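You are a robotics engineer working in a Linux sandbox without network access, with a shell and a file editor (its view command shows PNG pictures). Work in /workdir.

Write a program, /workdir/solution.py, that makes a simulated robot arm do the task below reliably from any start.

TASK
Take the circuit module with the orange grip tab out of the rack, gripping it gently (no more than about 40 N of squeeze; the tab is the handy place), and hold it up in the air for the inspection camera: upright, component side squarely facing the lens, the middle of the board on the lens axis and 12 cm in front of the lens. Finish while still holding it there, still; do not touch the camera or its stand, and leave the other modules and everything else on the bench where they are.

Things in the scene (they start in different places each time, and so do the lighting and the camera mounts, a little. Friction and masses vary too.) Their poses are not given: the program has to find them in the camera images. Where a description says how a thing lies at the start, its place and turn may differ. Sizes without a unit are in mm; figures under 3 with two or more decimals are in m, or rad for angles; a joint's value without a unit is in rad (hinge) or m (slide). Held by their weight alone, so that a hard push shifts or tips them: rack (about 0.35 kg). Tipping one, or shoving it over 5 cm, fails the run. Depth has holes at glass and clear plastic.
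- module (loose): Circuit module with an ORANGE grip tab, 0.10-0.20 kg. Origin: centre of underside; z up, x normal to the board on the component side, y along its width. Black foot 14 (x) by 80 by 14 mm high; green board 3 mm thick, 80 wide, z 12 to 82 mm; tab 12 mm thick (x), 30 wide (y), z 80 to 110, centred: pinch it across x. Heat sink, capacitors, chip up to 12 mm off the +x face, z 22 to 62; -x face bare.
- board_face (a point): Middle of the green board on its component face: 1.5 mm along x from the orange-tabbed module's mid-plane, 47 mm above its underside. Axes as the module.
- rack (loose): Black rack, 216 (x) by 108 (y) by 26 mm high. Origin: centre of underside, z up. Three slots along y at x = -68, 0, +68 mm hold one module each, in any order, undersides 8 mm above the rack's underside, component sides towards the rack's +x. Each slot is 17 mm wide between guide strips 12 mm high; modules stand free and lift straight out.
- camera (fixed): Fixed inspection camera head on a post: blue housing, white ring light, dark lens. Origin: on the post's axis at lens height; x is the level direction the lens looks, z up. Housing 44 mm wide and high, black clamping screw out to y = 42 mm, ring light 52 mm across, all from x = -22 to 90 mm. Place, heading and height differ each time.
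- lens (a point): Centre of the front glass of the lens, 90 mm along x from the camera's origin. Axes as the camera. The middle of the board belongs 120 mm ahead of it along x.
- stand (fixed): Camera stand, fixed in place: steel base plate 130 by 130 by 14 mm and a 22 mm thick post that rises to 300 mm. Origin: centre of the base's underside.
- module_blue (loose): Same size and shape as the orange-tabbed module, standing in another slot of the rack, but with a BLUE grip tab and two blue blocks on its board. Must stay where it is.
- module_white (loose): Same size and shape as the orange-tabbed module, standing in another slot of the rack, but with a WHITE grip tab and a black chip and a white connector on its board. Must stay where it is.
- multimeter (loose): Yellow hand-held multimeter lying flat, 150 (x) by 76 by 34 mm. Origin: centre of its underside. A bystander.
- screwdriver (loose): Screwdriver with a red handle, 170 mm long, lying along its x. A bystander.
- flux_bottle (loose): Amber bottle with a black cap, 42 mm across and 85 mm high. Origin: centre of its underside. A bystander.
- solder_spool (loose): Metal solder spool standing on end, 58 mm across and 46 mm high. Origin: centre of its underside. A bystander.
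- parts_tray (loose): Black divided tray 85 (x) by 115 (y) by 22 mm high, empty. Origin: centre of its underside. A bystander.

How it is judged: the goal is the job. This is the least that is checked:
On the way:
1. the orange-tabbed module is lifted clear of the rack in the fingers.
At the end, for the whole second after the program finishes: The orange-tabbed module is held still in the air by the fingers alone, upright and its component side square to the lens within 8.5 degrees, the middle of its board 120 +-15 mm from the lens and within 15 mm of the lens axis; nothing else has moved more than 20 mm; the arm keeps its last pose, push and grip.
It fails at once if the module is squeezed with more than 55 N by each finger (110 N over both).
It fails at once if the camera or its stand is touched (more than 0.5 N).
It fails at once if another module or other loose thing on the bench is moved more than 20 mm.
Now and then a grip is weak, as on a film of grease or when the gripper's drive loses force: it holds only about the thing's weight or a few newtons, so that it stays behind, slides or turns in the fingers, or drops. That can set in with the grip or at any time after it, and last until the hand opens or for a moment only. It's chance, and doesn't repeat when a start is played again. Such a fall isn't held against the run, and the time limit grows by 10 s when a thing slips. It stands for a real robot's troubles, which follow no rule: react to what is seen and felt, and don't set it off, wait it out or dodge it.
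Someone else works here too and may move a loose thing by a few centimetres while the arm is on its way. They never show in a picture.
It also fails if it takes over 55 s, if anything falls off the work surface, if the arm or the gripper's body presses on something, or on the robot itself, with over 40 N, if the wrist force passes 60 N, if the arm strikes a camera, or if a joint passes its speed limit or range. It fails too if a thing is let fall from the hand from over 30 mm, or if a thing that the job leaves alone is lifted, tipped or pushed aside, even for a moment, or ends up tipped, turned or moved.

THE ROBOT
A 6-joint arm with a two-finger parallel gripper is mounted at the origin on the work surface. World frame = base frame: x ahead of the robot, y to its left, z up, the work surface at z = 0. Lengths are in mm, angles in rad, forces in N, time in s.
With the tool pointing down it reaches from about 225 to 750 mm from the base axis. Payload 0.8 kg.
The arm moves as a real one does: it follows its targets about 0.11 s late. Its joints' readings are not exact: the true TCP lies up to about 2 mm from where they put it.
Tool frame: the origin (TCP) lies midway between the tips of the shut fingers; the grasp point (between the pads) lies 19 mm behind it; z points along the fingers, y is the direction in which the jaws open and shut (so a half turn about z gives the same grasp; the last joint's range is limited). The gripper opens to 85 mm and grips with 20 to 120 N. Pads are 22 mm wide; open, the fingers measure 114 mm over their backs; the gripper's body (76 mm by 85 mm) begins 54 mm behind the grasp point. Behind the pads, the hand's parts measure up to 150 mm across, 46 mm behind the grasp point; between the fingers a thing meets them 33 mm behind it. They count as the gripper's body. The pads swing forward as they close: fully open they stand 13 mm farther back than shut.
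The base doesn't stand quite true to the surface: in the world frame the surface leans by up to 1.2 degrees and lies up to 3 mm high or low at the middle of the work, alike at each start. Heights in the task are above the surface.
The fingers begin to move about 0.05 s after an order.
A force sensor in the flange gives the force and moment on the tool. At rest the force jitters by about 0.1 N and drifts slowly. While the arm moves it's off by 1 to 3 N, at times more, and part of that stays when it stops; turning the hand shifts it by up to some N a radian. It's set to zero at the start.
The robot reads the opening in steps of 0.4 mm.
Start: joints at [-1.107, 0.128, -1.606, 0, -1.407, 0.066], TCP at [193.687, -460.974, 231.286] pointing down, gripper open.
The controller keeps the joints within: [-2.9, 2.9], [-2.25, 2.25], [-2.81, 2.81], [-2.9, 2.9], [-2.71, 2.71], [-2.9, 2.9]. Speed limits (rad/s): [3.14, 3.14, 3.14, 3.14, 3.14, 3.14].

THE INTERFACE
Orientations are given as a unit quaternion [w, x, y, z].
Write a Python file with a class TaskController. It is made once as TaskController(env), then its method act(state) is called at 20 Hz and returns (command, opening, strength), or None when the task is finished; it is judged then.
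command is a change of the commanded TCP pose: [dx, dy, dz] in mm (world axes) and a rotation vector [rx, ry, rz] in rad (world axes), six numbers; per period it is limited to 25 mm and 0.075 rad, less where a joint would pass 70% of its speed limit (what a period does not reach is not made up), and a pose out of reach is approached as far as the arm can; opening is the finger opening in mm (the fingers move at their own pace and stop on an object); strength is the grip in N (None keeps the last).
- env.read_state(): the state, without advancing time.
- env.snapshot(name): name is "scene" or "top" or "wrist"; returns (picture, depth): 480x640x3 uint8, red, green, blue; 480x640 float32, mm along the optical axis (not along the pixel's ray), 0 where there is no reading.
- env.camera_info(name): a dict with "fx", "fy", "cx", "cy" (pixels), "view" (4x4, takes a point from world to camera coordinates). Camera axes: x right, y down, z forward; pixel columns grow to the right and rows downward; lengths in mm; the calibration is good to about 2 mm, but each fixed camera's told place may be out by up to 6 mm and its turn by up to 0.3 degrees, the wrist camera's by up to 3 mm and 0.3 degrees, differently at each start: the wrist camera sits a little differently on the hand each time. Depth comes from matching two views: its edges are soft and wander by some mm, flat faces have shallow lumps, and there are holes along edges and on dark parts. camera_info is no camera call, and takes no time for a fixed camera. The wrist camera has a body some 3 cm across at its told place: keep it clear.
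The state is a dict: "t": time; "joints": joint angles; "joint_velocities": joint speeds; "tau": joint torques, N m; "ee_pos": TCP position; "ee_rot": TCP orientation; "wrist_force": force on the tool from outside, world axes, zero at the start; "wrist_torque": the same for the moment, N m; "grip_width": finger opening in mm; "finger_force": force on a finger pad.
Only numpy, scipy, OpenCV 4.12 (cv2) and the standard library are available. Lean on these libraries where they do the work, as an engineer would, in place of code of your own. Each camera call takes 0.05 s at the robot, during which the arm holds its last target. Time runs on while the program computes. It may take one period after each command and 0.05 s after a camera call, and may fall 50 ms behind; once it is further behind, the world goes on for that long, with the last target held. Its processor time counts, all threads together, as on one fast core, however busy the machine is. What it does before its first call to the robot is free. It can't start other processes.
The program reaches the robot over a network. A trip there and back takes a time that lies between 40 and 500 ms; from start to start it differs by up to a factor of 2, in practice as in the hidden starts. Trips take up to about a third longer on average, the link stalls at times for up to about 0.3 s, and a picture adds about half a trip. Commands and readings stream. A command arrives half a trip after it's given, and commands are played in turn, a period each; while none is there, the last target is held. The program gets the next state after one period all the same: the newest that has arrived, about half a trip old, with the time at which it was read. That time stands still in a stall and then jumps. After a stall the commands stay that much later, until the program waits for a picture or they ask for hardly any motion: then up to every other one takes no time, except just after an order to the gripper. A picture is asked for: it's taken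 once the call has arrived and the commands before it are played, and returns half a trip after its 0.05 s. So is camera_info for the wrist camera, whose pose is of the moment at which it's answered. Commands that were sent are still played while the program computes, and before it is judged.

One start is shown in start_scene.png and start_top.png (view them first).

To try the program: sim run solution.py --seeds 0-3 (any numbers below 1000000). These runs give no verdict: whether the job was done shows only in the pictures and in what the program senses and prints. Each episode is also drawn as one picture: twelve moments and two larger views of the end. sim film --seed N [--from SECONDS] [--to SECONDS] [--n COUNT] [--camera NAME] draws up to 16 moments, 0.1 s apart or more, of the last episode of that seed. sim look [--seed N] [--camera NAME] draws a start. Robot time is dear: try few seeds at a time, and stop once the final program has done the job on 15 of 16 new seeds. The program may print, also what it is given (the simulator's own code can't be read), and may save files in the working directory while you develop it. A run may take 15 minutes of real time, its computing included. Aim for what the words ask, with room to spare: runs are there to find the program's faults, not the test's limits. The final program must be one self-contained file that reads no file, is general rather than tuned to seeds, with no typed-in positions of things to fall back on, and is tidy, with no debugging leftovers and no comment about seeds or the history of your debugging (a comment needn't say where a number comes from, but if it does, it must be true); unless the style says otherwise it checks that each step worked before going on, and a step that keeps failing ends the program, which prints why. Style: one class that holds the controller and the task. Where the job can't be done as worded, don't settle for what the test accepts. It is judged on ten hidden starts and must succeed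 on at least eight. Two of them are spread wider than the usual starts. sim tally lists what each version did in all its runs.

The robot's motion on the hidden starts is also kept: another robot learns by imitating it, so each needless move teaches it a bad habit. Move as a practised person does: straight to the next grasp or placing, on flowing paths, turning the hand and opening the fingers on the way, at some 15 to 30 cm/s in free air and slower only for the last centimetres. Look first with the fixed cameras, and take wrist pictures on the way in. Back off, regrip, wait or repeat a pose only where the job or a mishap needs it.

View /workdir/start_scene.png

View /workdir/start_top.png

```bash
cd /workdir; ls -la; sim --help; sim run --help; sim look --help; sim film --help; nproc; python3 -c "import numpy,scipy,cv2;print(numpy.__version__,scipy.__version__,cv2.__version__)"
```

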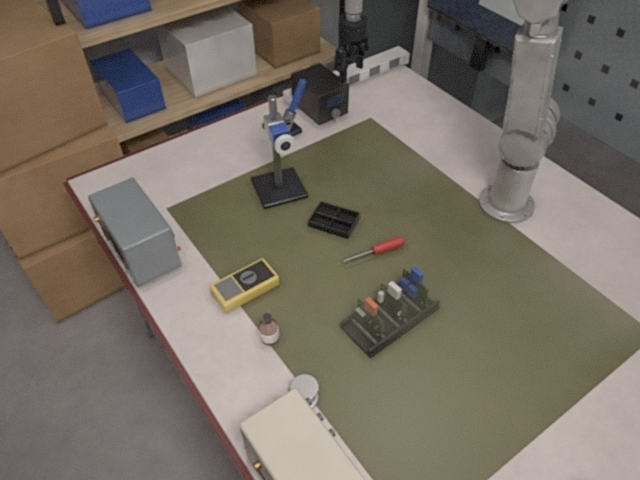

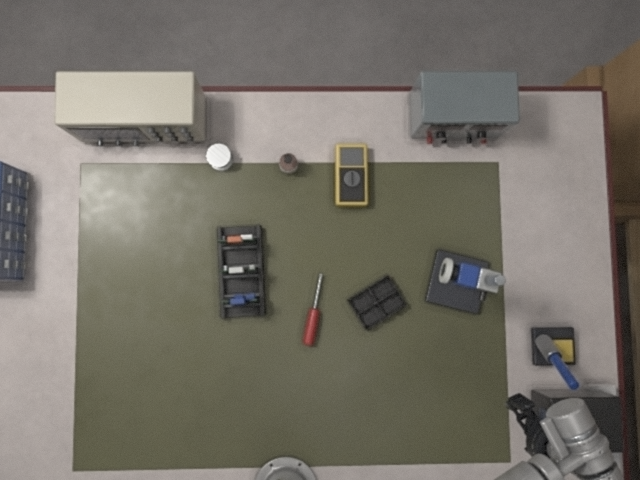

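```text
total 792
drwxr-xr-x  3 agent agent   4096 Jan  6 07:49 .
drwxr-xr-x 23 root  root    4096 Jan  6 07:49 ..
drwxr-xr-x  2 agent agent   4096 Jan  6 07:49 pics
-rw-r--r--  1 agent agent 416768 Jan  1  1970 start_scene.png
-rw-r--r--  1 agent agent 378596 Jan  1  1970 start_top.png
usage: sim [-h] {run,look,film,tally} ...

positional arguments:
  {run,look,film,tally}

options:
  -h, --help            show this help message and exit
usage: sim run [-h] [--seeds SEEDS] [--film] program

positional arguments:
  program

options:
  -h, --help     show this help message and exit
  --seeds SEEDS
  --film
usage: sim look [-h] [--seed SEED] [--camera CAMERA]

options:
  -h, --help       show this help message and exit
  --seed SEED
  --camera CAMERA
usage: sim film [-h] [--seed SEED] [--from START] [--to STOP] [--n N]
                [--camera CAMERA]

options:
  -h, --help       show this help message and exit
  --seed SEED
  --from START
  --to STOP
  --n N
  --camera CAMERA
4
2.3.5 1.16.1 4.12.0
```

```bash
cd /workdir; for s in 1 2 3 4 5 6; do sim look --seed $s --camera top; done; sim look --seed 1 --camera wrist; ls pics; sim tally
```

```text
picture: /workdir/pics/look_1.png
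picture: /workdir/pics/look_2.png
picture: /workdir/pics/look_3.png
picture: /workdir/pics/look_4.png
picture: /workdir/pics/look_5.png
picture: /workdir/pics/look_6.png
picture: /workdir/pics/look_7.png
look_1.png
look_2.png
look_3.png
look_4.png
look_5.png
look_6.png
look_7.png
no runs yet
```

```bash
cd /workdir; python3 -c "
import cv2,numpy as np
I=[cv2.imread(f'pics/look_{i}.png') for i in range(1,8)]
print([i.shape for i in I])
cv2.imwrite('m.png',np.vstack([np.hstack(I[:3]),np.hstack(I[3:6])]))"
```

View /workdir/m.png

View /workdir/pics/look_7.png

```text
[(480, 640, 3), (480, 640, 3), (480, 640, 3), (480, 640, 3), (480, 640, 3), (480, 640, 3), (480, 640, 3)]
```

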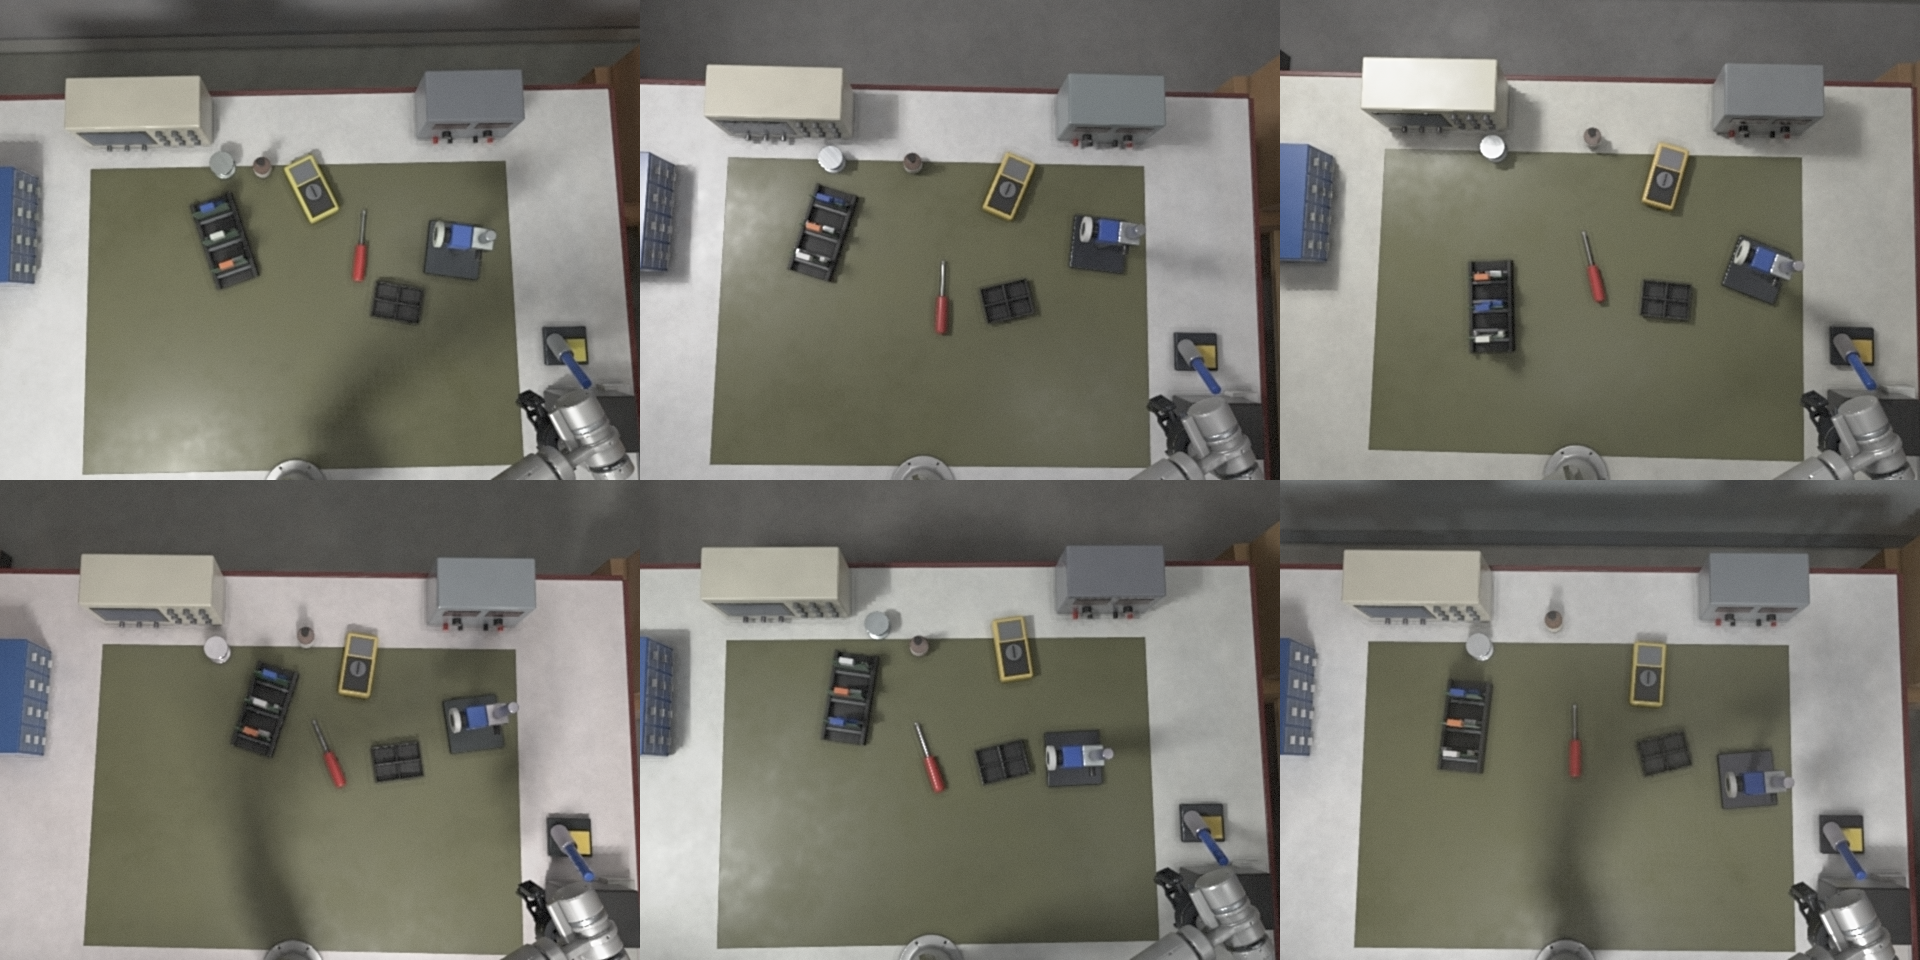

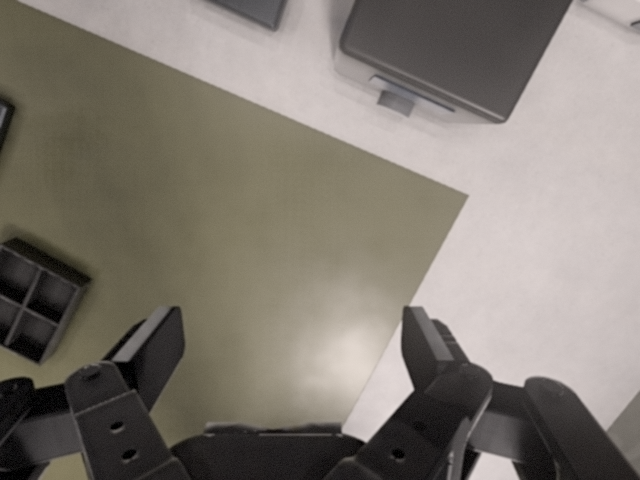

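```bash
cd /workdir; mkdir -p data; cat > probe.py <<'E'
import numpy as np, pickle, time, os
class TaskController:
    def __init__(s, env):
        s.env=env
    def act(s, st):
        e=s.env; D={'state':st}
        for n in ('top','scene','wrist'):
            D[n]=e.snapshot(n)+(e.camera_info(n),)
            print(n,e.read_state()['t'])
        k=len(os.listdir('/workdir/data'))
        pickle.dump(D,open(f'/workdir/data/p{k}_{os.getpid()}.pkl','wb'))
        print(k,os.getpid(),st)
        for n in ('top','scene','wrist'): print(n,D[n][2])
        return None
E
sim run probe.py --seeds 0-3; ls data
```

```text
seed 0: ran (2.63 s)
  peaks (forces smoothed over 0.04 s; joint_speed as a share of its limit): {'wrist_N': 0.02, 'joint_speed': 0.0}
  printed:
    top 0.2583
    scene 0.6667
    wrist 1.2417
    3 1248 {'t': 0.0, 'joints': array([-1.10731574e+00,  1.28226772e-01, -1.60730326e+00,  1.31127412e-04,
           -1.40698424e+00,  6.58935252e-02]), 'joint_velocities': array([ 0.00075073, -0.00043651, -0.00152843, -0.00050133, -0.00022355,
            0.00037415]), 'tau': array([ 2.11092316e-01, -1.79669526e+01,  1.26539294e+01, -4.95553642e-01,
           -3.03427811e-02,  2.67778614e-03]), 'ee_pos': array([ 193.56328836, -460.65769454,  230.8586569 ]), 'ee_rot': array([-2.85396109e-04,  8.32874260e-01, -5.53462059e-01, -3.67528107e-04]), 'wrist_force': array([0., 0., 0.]), 'wrist_torque': array([-5.20219994e-05, -7.31966152e-04,  4.42773938e-04]), 'finger_force': 0.0, 'grip_width': 85.456}
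    top {'fx': 564.0004199730819, 'fy': 564.0004199730819, 'cx': 315.6246201545704, 'cy': 236.5439067707223, 'view': array([[-7.29667414e-03, -9.99816761e-01,  1.76975323e-02,
            -6.05097989e+01],
           [-9.94746192e-01,  5.45017615e-03, -1.02226757e-01,
             5.86114451e+02],
           [ 1.02111571e-01, -1.83504682e-02, -9.94603684e-01,
             1.27909508e+03],
           [ 0.00000000e+00,  0.00000000e+00,  0.00000000e+00,
             1.00000000e+00]])}
    scene {'fx': 560.8547382132001, 'fy': 560.8547382132001, 'cx': 323.86546711052677, 'cy': 246.69869809625376, 'view': array([[-8.04901245e-01,  5.93405086e-01,  2.09509210e-03,
             4.75089873e+02],
           [ 4.48654137e-01,  6.10862644e-01, -6.52346760e-01,
            -1.31418721e+02],
           [-3.88385699e-01, -5.24134748e-01, -7.57917750e-01,
             1.56243181e+03],
           [ 0.00000000e+00,  0.00000000e+00,  0.00000000e+00,
             1.00000000e+00]])}
    wrist {'fx': 370.40265041305685, 'fy': 370.40265041305685, 'cx': 317.9203671635058, 'cy': 237.7092085470222, 'view': array([[-9.22022723e-01, -3.87134505e-01, -9.86638384e-04,
            -8.35620464e+00],
           [-3.70439906e-01,  8.81515764e-01,  2.92752855e-01,
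             4.39658795e+02],
           [-1.12464994e-01,  2.70290274e-01, -9.56187635e-01,
             5.24997865e+02],
           [ 0.00000000e+00,  0.00000000e+00,  0.00000000e+00,
             1.00000000e+00]])}
seed 1: ran (2.63 s)
  peaks (forces smoothed over 0.04 s; joint_speed as a share of its limit): {'wrist_N': 0.02, 'joint_speed': 0.0}
  printed:
    top 0.2583
    scene 0.625
    wrist 1.2167
    1 1246 {'t': 0.0, 'joints': array([-1.10731283e+00,  1.28229445e-01, -1.60730733e+00,  1.28223961e-04,
           -1.40698341e+00,  6.59012405e-02]), 'joint_velocities': array([ 6.58730996e-05,  4.62670918e-05, -1.38235836e-03, -1.30368243e-04,
            1.68218602e-03,  1.23827548e-03]), 'tau': array([ 2.12541545e-01, -1.79757160e+01,  1.26572371e+01, -4.94561168e-01,
           -2.29578353e-02,  6.22799956e-03]), 'ee_pos': array([ 193.56327043, -460.65634525,  230.85561032]), 'ee_rot': array([-2.85623927e-04,  8.32873062e-01, -5.53463859e-01, -3.70808558e-04]), 'wrist_force': array([0., 0., 0.]), 'wrist_torque': array([0.0084839 , 0.00565561, 0.00319683]), 'finger_force': 0.0, 'grip_width': 85.456}
    top {'fx': 564.0004199730819, 'fy': 564.0004199730819, 'cx': 315.6246201545704, 'cy': 236.5439067707223, 'view': array([[-2.00463612e-02, -9.99718828e-01,  1.26652744e-02,
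            -3.77465694e+01],
           [-9.93614059e-01,  1.85138699e-02, -1.11302912e-01,
             5.83060773e+02],
           [ 1.11037134e-01, -1.48156131e-02, -9.93705818e-01,
             1.29693736e+03],
           [ 0.00000000e+00,  0.00000000e+00,  0.00000000e+00,
             1.00000000e+00]])}
    scene {'fx': 560.8547382132001, 'fy': 560.8547382132001, 'cx': 323.86546711052677, 'cy': 246.69869809625376, 'view': array([[-7.89995650e-01,  6.13111611e-01, -1.01316102e-03,
             4.66244122e+02],
           [ 4.64825024e-01,  5.97848850e-01, -6.53080738e-01,
            -1.52429079e+02],
           [-3.99805666e-01, -5.16401884e-01, -7.57287610e-01,
             1.52980466e+03],
           [ 0.00000000e+00,  0.00000000e+00,  0.00000000e+00,
             1.00000000e+00]])}
    wrist {'fx': 370.40265041305685, 'fy': 370.40265041305685, 'cx': 317.9203671635058, 'cy': 237.7092085470222, 'view': array([[-9.22022719e-01, -3.87134515e-01, -9.86837487e-04,
            -8.35560042e+00],
           [-3.70439973e-01,  8.81515748e-01,  2.92752817e-01,
             4.39659288e+02],
           [-1.12464807e-01,  2.70290313e-01, -9.56187646e-01,
             5.24996167e+02],
           [ 0.00000000e+00,  0.00000000e+00,  0.00000000e+00,
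             1.00000000e+00]])}
seed 2: ran (2.63 s)
  peaks (forces smoothed over 0.04 s; joint_speed as a share of its limit): {'wrist_N': 0.02, 'joint_speed': 0.0}
  printed:
    top 0.2833
    scene 0.6333
    wrist 1.1833
    0 1247 {'t': 0.0, 'joints': array([-1.10730890e+00,  1.28229545e-01, -1.60730545e+00,  1.30855404e-04,
           -1.40698659e+00,  6.59035807e-02]), 'joint_velocities': array([-5.76277817e-05, -5.72061283e-04,  9.31248792e-05,  2.68172187e-04,
            1.20231306e-03, -3.54067458e-04]), 'tau': array([ 2.11116324e-01, -1.79816069e+01,  1.26536683e+01, -4.95686869e-01,
           -2.97363780e-02, -4.80938818e-03]), 'ee_pos': array([ 193.56566037, -460.65499047,  230.856296  ]), 'ee_rot': array([-2.87096344e-04,  8.32873382e-01, -5.53463377e-01, -3.70769615e-04]), 'wrist_force': array([0., 0., 0.]), 'wrist_torque': array([-0.00013024,  0.00123253,  0.00092944]), 'finger_force': 0.0, 'grip_width': 85.456}
    top {'fx': 564.0004199730819, 'fy': 564.0004199730819, 'cx': 315.6246201545704, 'cy': 236.5439067707223, 'view': array([[ 1.46958145e-02, -9.99048045e-01,  4.10735441e-02,
            -7.46464686e+01],
           [-9.94160655e-01, -1.89911508e-02, -1.06225834e-01,
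             5.87563012e+02],
           [ 1.06904745e-01, -3.92726264e-02, -9.93493350e-01,
             1.30212905e+03],
           [ 0.00000000e+00,  0.00000000e+00,  0.00000000e+00,
             1.00000000e+00]])}
    scene {'fx': 560.8547382132001, 'fy': 560.8547382132001, 'cx': 323.86546711052677, 'cy': 246.69869809625376, 'view': array([[-7.95376158e-01,  6.05701987e-01, -2.24024407e-02,
             4.95791347e+02],
           [ 4.65556293e-01,  5.86841900e-01, -6.62475602e-01,
            -1.45179418e+02],
           [-3.88116098e-01, -5.37346896e-01, -7.48748428e-01,
             1.56010456e+03],
           [ 0.00000000e+00,  0.00000000e+00,  0.00000000e+00,
             1.00000000e+00]])}
    wrist {'fx': 370.40265041305685, 'fy': 370.40265041305685, 'cx': 317.9203671635058, 'cy': 237.7092085470222, 'view': array([[-9.22022724e-01, -3.87134503e-01, -9.86909893e-04,
            -8.35535465e+00],
           [-3.70439967e-01,  8.81515712e-01,  2.92752933e-01,
             4.39661472e+02],
           [-1.12464785e-01,  2.70290447e-01, -9.56187610e-01,
             5.24994859e+02],
           [ 0.00000000e+00,  0.00000000e+00,  0.00000000e+00,
             1.00000000e+00]])}
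seed 3: ran (2.75 s)
  peaks (forces smoothed over 0.04 s; joint_speed as a share of its limit): {'wrist_N': 0.02, 'joint_speed': 0.0}
  printed:
    top 0.3
    scene 0.6917
    wrist 1.3417
    2 1249 {'t': 0.0, 'joints': array([-1.10731173e+00,  1.28229020e-01, -1.60730837e+00,  1.30523919e-04,
           -1.40697949e+00,  6.58997036e-02]), 'joint_velocities': array([-0.00022072,  0.00036651, -0.00042828,  0.00046531,  0.00040658,
           -0.0001215 ]), 'tau': array([ 2.05522892e-01, -1.79915042e+01,  1.26521627e+01, -4.88189223e-01,
           -2.65827512e-02, -9.53788539e-04]), 'ee_pos': array([ 193.56474201, -460.65652964,  230.85525321]), 'ee_rot': array([-2.85783710e-04,  8.32873687e-01, -5.53462919e-01, -3.68806917e-04]), 'wrist_force': array([0., 0., 0.]), 'wrist_torque': array([-0.00667891,  0.0010461 ,  0.0050915 ]), 'finger_force': 0.0, 'grip_width': 85.456}
    top {'fx': 564.0004199730819, 'fy': 564.0004199730819, 'cx': 315.6246201545704, 'cy': 236.5439067707223, 'view': array([[ 2.33600234e-02, -9.99694515e-01,  8.07379231e-03,
            -5.07582515e+01],
           [-9.96698736e-01, -2.39166272e-02, -7.75862409e-02,
             5.62386044e+02],
           [ 7.77556374e-02, -6.23472219e-03, -9.96952952e-01,
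             1.32023367e+03],
           [ 0.00000000e+00,  0.00000000e+00,  0.00000000e+00,
             1.00000000e+00]])}
    scene {'fx': 560.8547382132001, 'fy': 560.8547382132001, 'cx': 323.86546711052677, 'cy': 246.69869809625376, 'view': array([[-7.97013868e-01,  6.03842495e-01, -1.19639345e-02,
             4.96107924e+02],
           [ 4.61267313e-01,  5.95802138e-01, -6.57458956e-01,
            -1.41075974e+02],
           [-3.89873519e-01, -5.29522477e-01, -7.53395371e-01,
             1.55481976e+03],
           [ 0.00000000e+00,  0.00000000e+00,  0.00000000e+00,
             1.00000000e+00]])}
    wrist {'fx': 370.40265041305685, 'fy': 370.40265041305685, 'cx': 317.9203671635058, 'cy': 237.7092085470222, 'view': array([[-9.22022686e-01, -3.87134592e-01, -9.86735563e-04,
            -8.35605130e+00],
           [-3.70440034e-01,  8.81515764e-01,  2.92752692e-01,
             4.39659930e+02],
           [-1.12464871e-01,  2.70290150e-01, -9.56187684e-01,
             5.24996991e+02],
           [ 0.00000000e+00,  0.00000000e+00,  0.00000000e+00,
             1.00000000e+00]])}
4 run
p0_1247.pkl
p1_1246.pkl
p2_1249.pkl
p3_1248.pkl
```

```bash
cd /workdir; mv data/p3_1248.pkl data/s0.pkl; mv data/p1_1246.pkl data/s1.pkl; mv data/p0_1247.pkl data/s2.pkl; mv data/p2_1249.pkl data/s3.pkl
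cat > u.py <<'E'
import numpy as np,cv2,pickle
from scipy.spatial.transform import Rotation as R
def cloud(d,ci):
    v,u=np.mgrid[:480,:640]
    P=np.stack([(u-ci['cx'])/ci['fx']*d,(v-ci['cy'])/ci['fy']*d,d],-1)
    T=np.linalg.inv(ci['view']); return P@T[:3,:3].T+T[:3,3]
def proj(p,ci):
    q=np.atleast_2d(p)@ci['view'][:3,:3].T+ci['view'][:3,3]
    return np.stack([q[:,0]/q[:,2]*ci['fx']+ci['cx'],q[:,1]/q[:,2]*ci['fy']+ci['cy']],-1)
def hm(d,ci,lo,hi):
    z=cloud(d,ci)[...,2]
    c=cv2.applyColorMap(np.clip((z-lo)/(hi-lo)*255,0,255).astype(np.uint8),cv2.COLORMAP_TURBO); c[d==0]=0; return c
E
python3 -c "
from u import *
rows=[]
for s,rk,cm in [(0,(480,150),(450,-330)),(1,(550,170),(520,-350)),(2,(560,220),(530,-380))]:
  D=pickle.load(open(f'data/s{s}.pkl','rb'))
  a=[];b=[]
  for n in ('top','scene'):
    im,d,ci=D[n]
    for p,z,hi in ((rk,60,130),(cm,200,320)):
      u,v=proj([*p,z],ci)[0].astype(int)
      sl=np.s_[v-70:v+70,u-70:u+70]
      a.append(cv2.resize(im[sl][...,::-1],(420,420),interpolation=cv2.INTER_CUBIC)); b.append(cv2.resize(hm(d,ci,-10,hi)[sl],(420,420),interpolation=cv2.INTER_NEAREST))
  rows+=[np.hstack(a),np.hstack(b)]
cv2.imwrite('m.png',np.vstack(rows[:4]))
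st=D['state'];q=st['ee_rot'];T=np.eye(4);T[:3,:3]=R.from_quat([*q[1:],q[0]]).as_matrix();T[:3,3]=st['ee_pos']
np.set_printoptions(precision=3,suppress=True);print(T);print(np.linalg.inv(T)@np.linalg.inv(D['wrist'][2]['view']))
for n in ('top','scene'): print(np.linalg.inv(D[n][2]['view'])[:3,3])
"
```

View /workdir/m.png

```text
[[   0.387   -0.922   -0.     193.566]
 [  -0.922   -0.387    0.001 -460.655]
 [  -0.001   -0.      -1.     230.856]
 [   0.       0.       0.       1.   ]]
[[  -0.      -0.956   -0.292   74.287]
 [   1.       0.      -0.001    8.868]
 [   0.001   -0.292    0.956 -142.487]
 [   0.       0.       0.       1.   ]]
[ 446.025  -12.279 1359.137]
[1067.432  623.213 1083.055]
```

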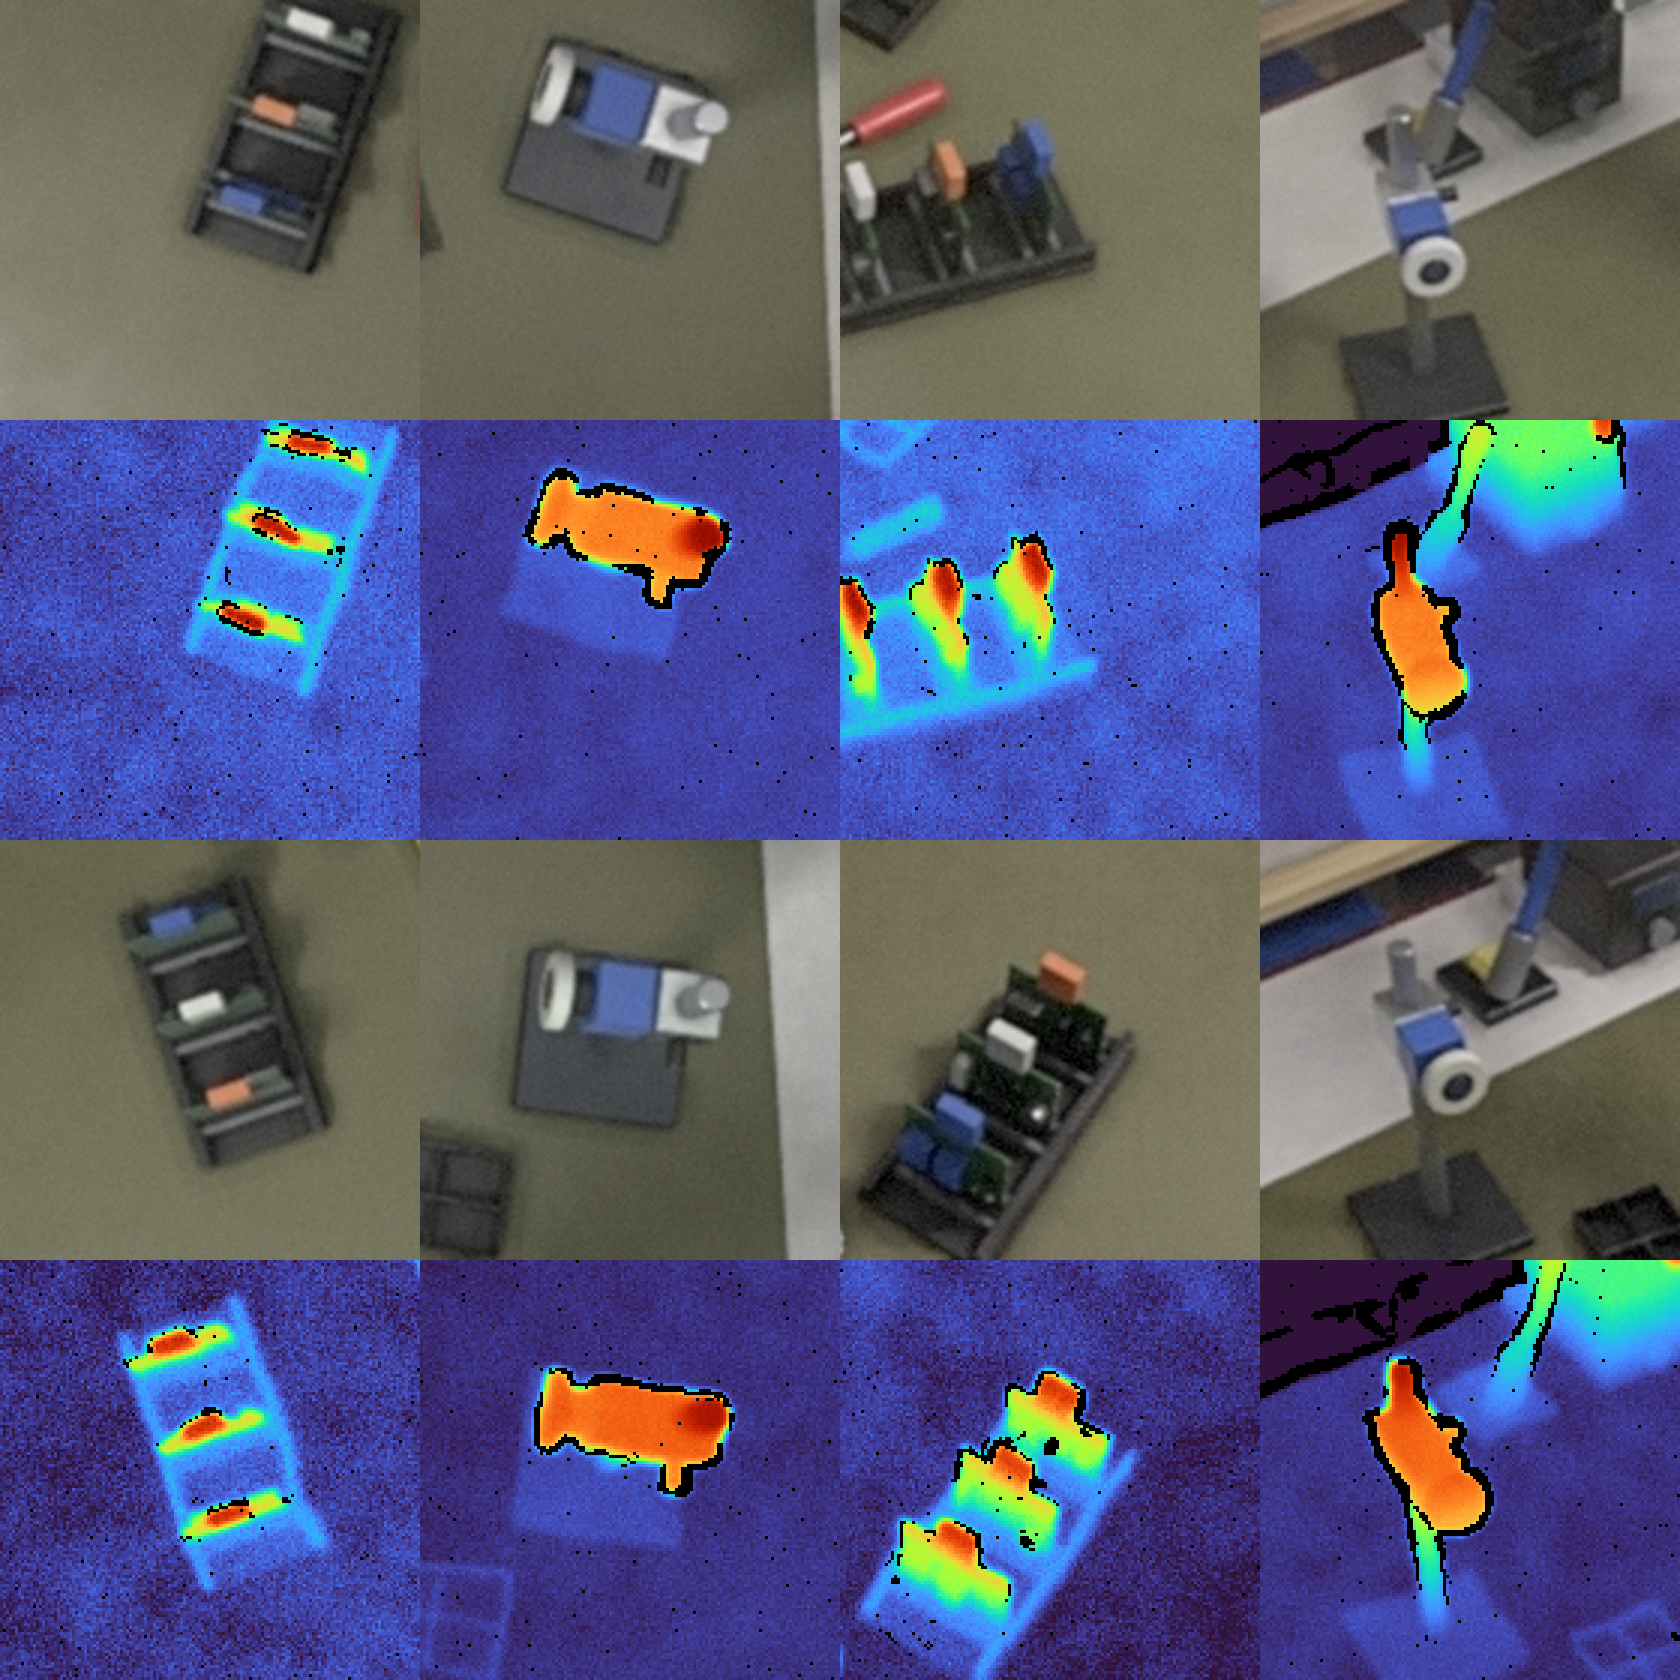

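```bash
cd /workdir; cat > a1.py <<'E'
from u import *
np.set_printoptions(precision=3,suppress=True,linewidth=160)
rows=[]
for s in range(4):
  D=pickle.load(open(f'data/s{s}.pkl','rb')); r=[]
  for n in ('top','scene','wrist'):
    im,d,ci=D[n]; P=cloud(d,ci)
    m=(d>0)&(abs(P[...,2])<25)&(np.hypot(P[...,0],P[...,1])<750)&(P[...,0]>100)
    Q=P[m]; k=np.ones(len(Q),bool)
    for t in (10,6,4,4):
        A=np.c_[Q[:,0]-450,Q[:,1],np.ones(len(Q))];c=np.linalg.lstsq(A[k],Q[k,2],rcond=None)[0];e=Q[:,2]-A@c;k=abs(e)<t
    print(s,n,np.degrees(c[:2]),c[2],e[k].std())
    if n=='wrist':continue
    H=P[...,2]-(c[0]*(P[...,0]-450)+c[1]*P[...,1]+c[2])
    hsv=cv2.cvtColor(im,cv2.COLOR_RGB2HSV)
    ws=(d>0)&(np.hypot(P[...,0],P[...,1])<850)&(P[...,0]>100)&(H>-10)
    for nm,mm in (('or',((hsv[...,0]<20)|(hsv[...,0]>170))&(hsv[...,1]>100)&(hsv[...,2]>60)),('bl',(abs(hsv[...,0].astype(int)-112)<12)&(hsv[...,1]>80)&(hsv[...,2]>50))):
        N,L,S,C=cv2.connectedComponentsWithStats((mm&ws).astype(np.uint8))
        for i in range(1,N):
            if S[i,4]>15: print('    ',nm,S[i,4],np.median(hsv[L==i],0),np.median(P[L==i],0),np.percentile(H[L==i],[10,50,90]))
    if True:
        b=(abs(hsv[...,0].astype(int)-112)<12)&(hsv[...,1]>80)&(H>150)&ws&(P[...,0]>300)&(P[...,1]<0)
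        v,u=np.median(np.argwhere(b),0).astype(int)
        r.append(cv2.resize(im[v-40:v+40,u-40:u+40,::-1],(480,480),interpolation=cv2.INTER_CUBIC))
  rows.append(np.vstack(r))
cv2.imwrite('m.png',np.hstack(rows))
E
python3 a1.py
```

View /workdir/m.png

```text
0 top [-0.251 -0.869] 5.020065066492172 2.054872307448581
     or 72 [ 11.  113.5 189. ] [552.789 100.631 107.367] [ 35.718 104.224 115.808]
     or 476 [  2.  136.  140.5] [503.718 -18.498  23.106] [ 5.296 18.034 24.612]
     bl 467 [113. 121. 154.] [ 518.946 -311.393  237.031] [217.891 227.544 230.952]
     bl 149 [112. 107.  92.] [490.462 114.308  81.978] [ 49.44   79.312 114.581]
     bl 328 [112. 120.  90.] [ 282.968 -599.255  143.927] [ 93.126 129.053 165.819]
0 scene [-0.464 -0.749] 5.854133763678027 2.0066748154482563
     or 386 [  3. 125. 148.] [491.595 -15.133  21.945] [ 2.855 16.174 22.768]
     or 155 [ 12. 120. 146.] [540.87   95.145 102.86 ] [ 45.895  99.009 115.738]
     bl 184 [114. 113. 102.] [ 269.14  -601.961  139.68 ] [ 92.499 124.39  155.623]
     bl 202 [113. 116. 150.] [ 513.914 -307.399  237.648] [222.76  228.353 231.608]
     bl 231 [113. 103.  80.] [480.235 117.108  83.171] [ 60.945  79.001 113.09 ]
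0 wrist [-0.053 -0.683] 3.944870641579398 0.8388409781787151
1 top [-0.258 -0.633] -0.10094867137853257 2.0673696242092428
     or 457 [  2. 139. 145.] [ 518.832 -151.261   20.353] [ 5.835 19.11  26.03 ]
     or 72 [ 10. 116. 194.] [516.263 154.747 103.015] [ 45.507 105.029 115.498]
     or 28 [  2. 108.  68.] [ 277.736 -795.308    6.803] [-6.639 -2.667  0.929]
     bl 140 [111.  108.5 133. ] [648.119 193.951  93.112] [ 38.066  96.22  115.811]
     bl 504 [112. 123. 168.] [ 551.751 -332.337  250.332] [234.066 247.228 250.511]
     bl 333 [110. 122. 135.] [525.695 634.238 110.714] [114.388 118.231 121.513]
     bl 318 [112. 120.  96.] [ 275.583 -592.592  143.794] [ 91.127 136.575 165.506]
1 scene [-0.189 -0.778] -2.3259357812448425 1.9575215606017997
     or 446 [  3.  134.5 147. ] [ 526.549 -153.257   13.055] [ 1.418 13.507 23.09 ]
     or 174 [ 11.  131.5 109. ] [526.877 142.005  98.397] [ 79.876 102.94  114.034]
     bl 210 [113. 131. 102.] [ 278.844 -603.527  128.084] [ 89.063 121.561 158.031]
     bl 242 [112. 134. 155.] [ 566.607 -337.056  246.603] [235.762 244.673 248.488]
     bl 344 [111. 138.  84.] [656.848 187.629  70.466] [ 33.903  75.751 111.353]
     bl 123 [111. 139.  80.] [670.031 165.563  55.176] [37.16  60.533 69.707]
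1 wrist [-0.187 -0.675] 3.9101933586318194 0.8936115870115033
2 top [-0.067 -0.887] -1.1486337574817693 2.0806082309027074
     or 31 [ 10. 106. 205.] [596.137 255.429 105.743] [104.573 110.977 115.003]
     or 407 [  2. 118. 121.] [401.56  -35.407  18.686] [ 9.024 19.207 24.065]
     bl 140 [113.   99.  107.5] [663.466 230.39   82.826] [ 56.601  87.955 115.052]
     bl 463 [113. 132. 139.] [ 583.074 -362.994  241.126] [226.721 236.765 240.426]
     bl 314 [113. 125. 113.] [ 285.861 -604.592  133.265] [ 86.823 124.922 165.328]
2 scene [-0.218 -0.603] -3.622653044985499 1.9777693430970171
     or 382 [  3. 138. 139.] [397.696 -22.902  13.092] [ 3.063 16.051 23.959]
     or 159 [ 10. 125. 146.] [590.09  257.625  97.081] [ 23.574 103.928 114.258]
     bl 175 [114. 126. 122.] [ 275.977 -600.514  128.64 ] [ 85.942 125.24  156.909]
     bl 36 [108.   85.   60.5] [ 155.31  -573.185   80.509] [70.044 77.008 81.797]
     bl 202 [114. 125. 140.] [ 582.091 -352.296  234.64 ] [228.075 235.101 238.554]
     bl 403 [113. 123.  95.] [660.418 238.749  67.069] [ 55.491  73.823 112.891]
     bl 77 [111. 109. 122.] [501.848 630.091 108.345] [116.555 118.836 121.072]
2 wrist [-0.374 -0.84 ] 1.0491405308360158 0.8617493893413511
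3 top [-0.273 -1.098] 7.92387068538235 2.064173909648556
     or 447 [  2. 134. 135.] [453.014 -40.878  26.073] [ 3.751 17.383 24.261]
     or 76 [ 10. 111. 186.] [461.271 214.634 108.178] [ 68.642 104.461 115.599]
     bl 742 [110. 115. 141.] [528.378 630.802 113.517] [114.222 118.093 121.405]
     bl 453 [112. 121. 138.] [ 508.519 -375.307  221.898] [190.053 207.166 210.241]
     bl 179 [112. 103. 123.] [398.806 200.178  82.8  ] [ 49.424  78.496 112.703]
     bl 339 [112. 127. 114.] [ 281.184 -605.918  148.461] [ 86.682 128.047 162.916]
3 scene [-0.11  -1.065] -1.9099347595266938 1.9872636532122498
     or 422 [  3. 144. 140.] [455.187 -33.894  15.725] [ 2.61  16.964 26.509]
     or 190 [ 11.  134.5 164.5] [464.616 214.873  94.196] [ 74.28  100.135 114.978]
     bl 199 [113. 121. 121.] [ 275.396 -610.555  136.374] [ 87.075 126.406 160.012]
     bl 174 [113. 128. 137.] [ 516.629 -368.676  214.845] [203.997 210.04  213.616]
     bl 420 [111.  137.  105.5] [399.884 209.593  63.551] [ 50.45   69.284 110.783]
     bl 40 [110. 110. 121.] [499.451 622.228 105.159] [113.802 118.716 121.47 ]
3 wrist [-0.136 -0.657] 4.549818120535834 0.8758810437756103
```

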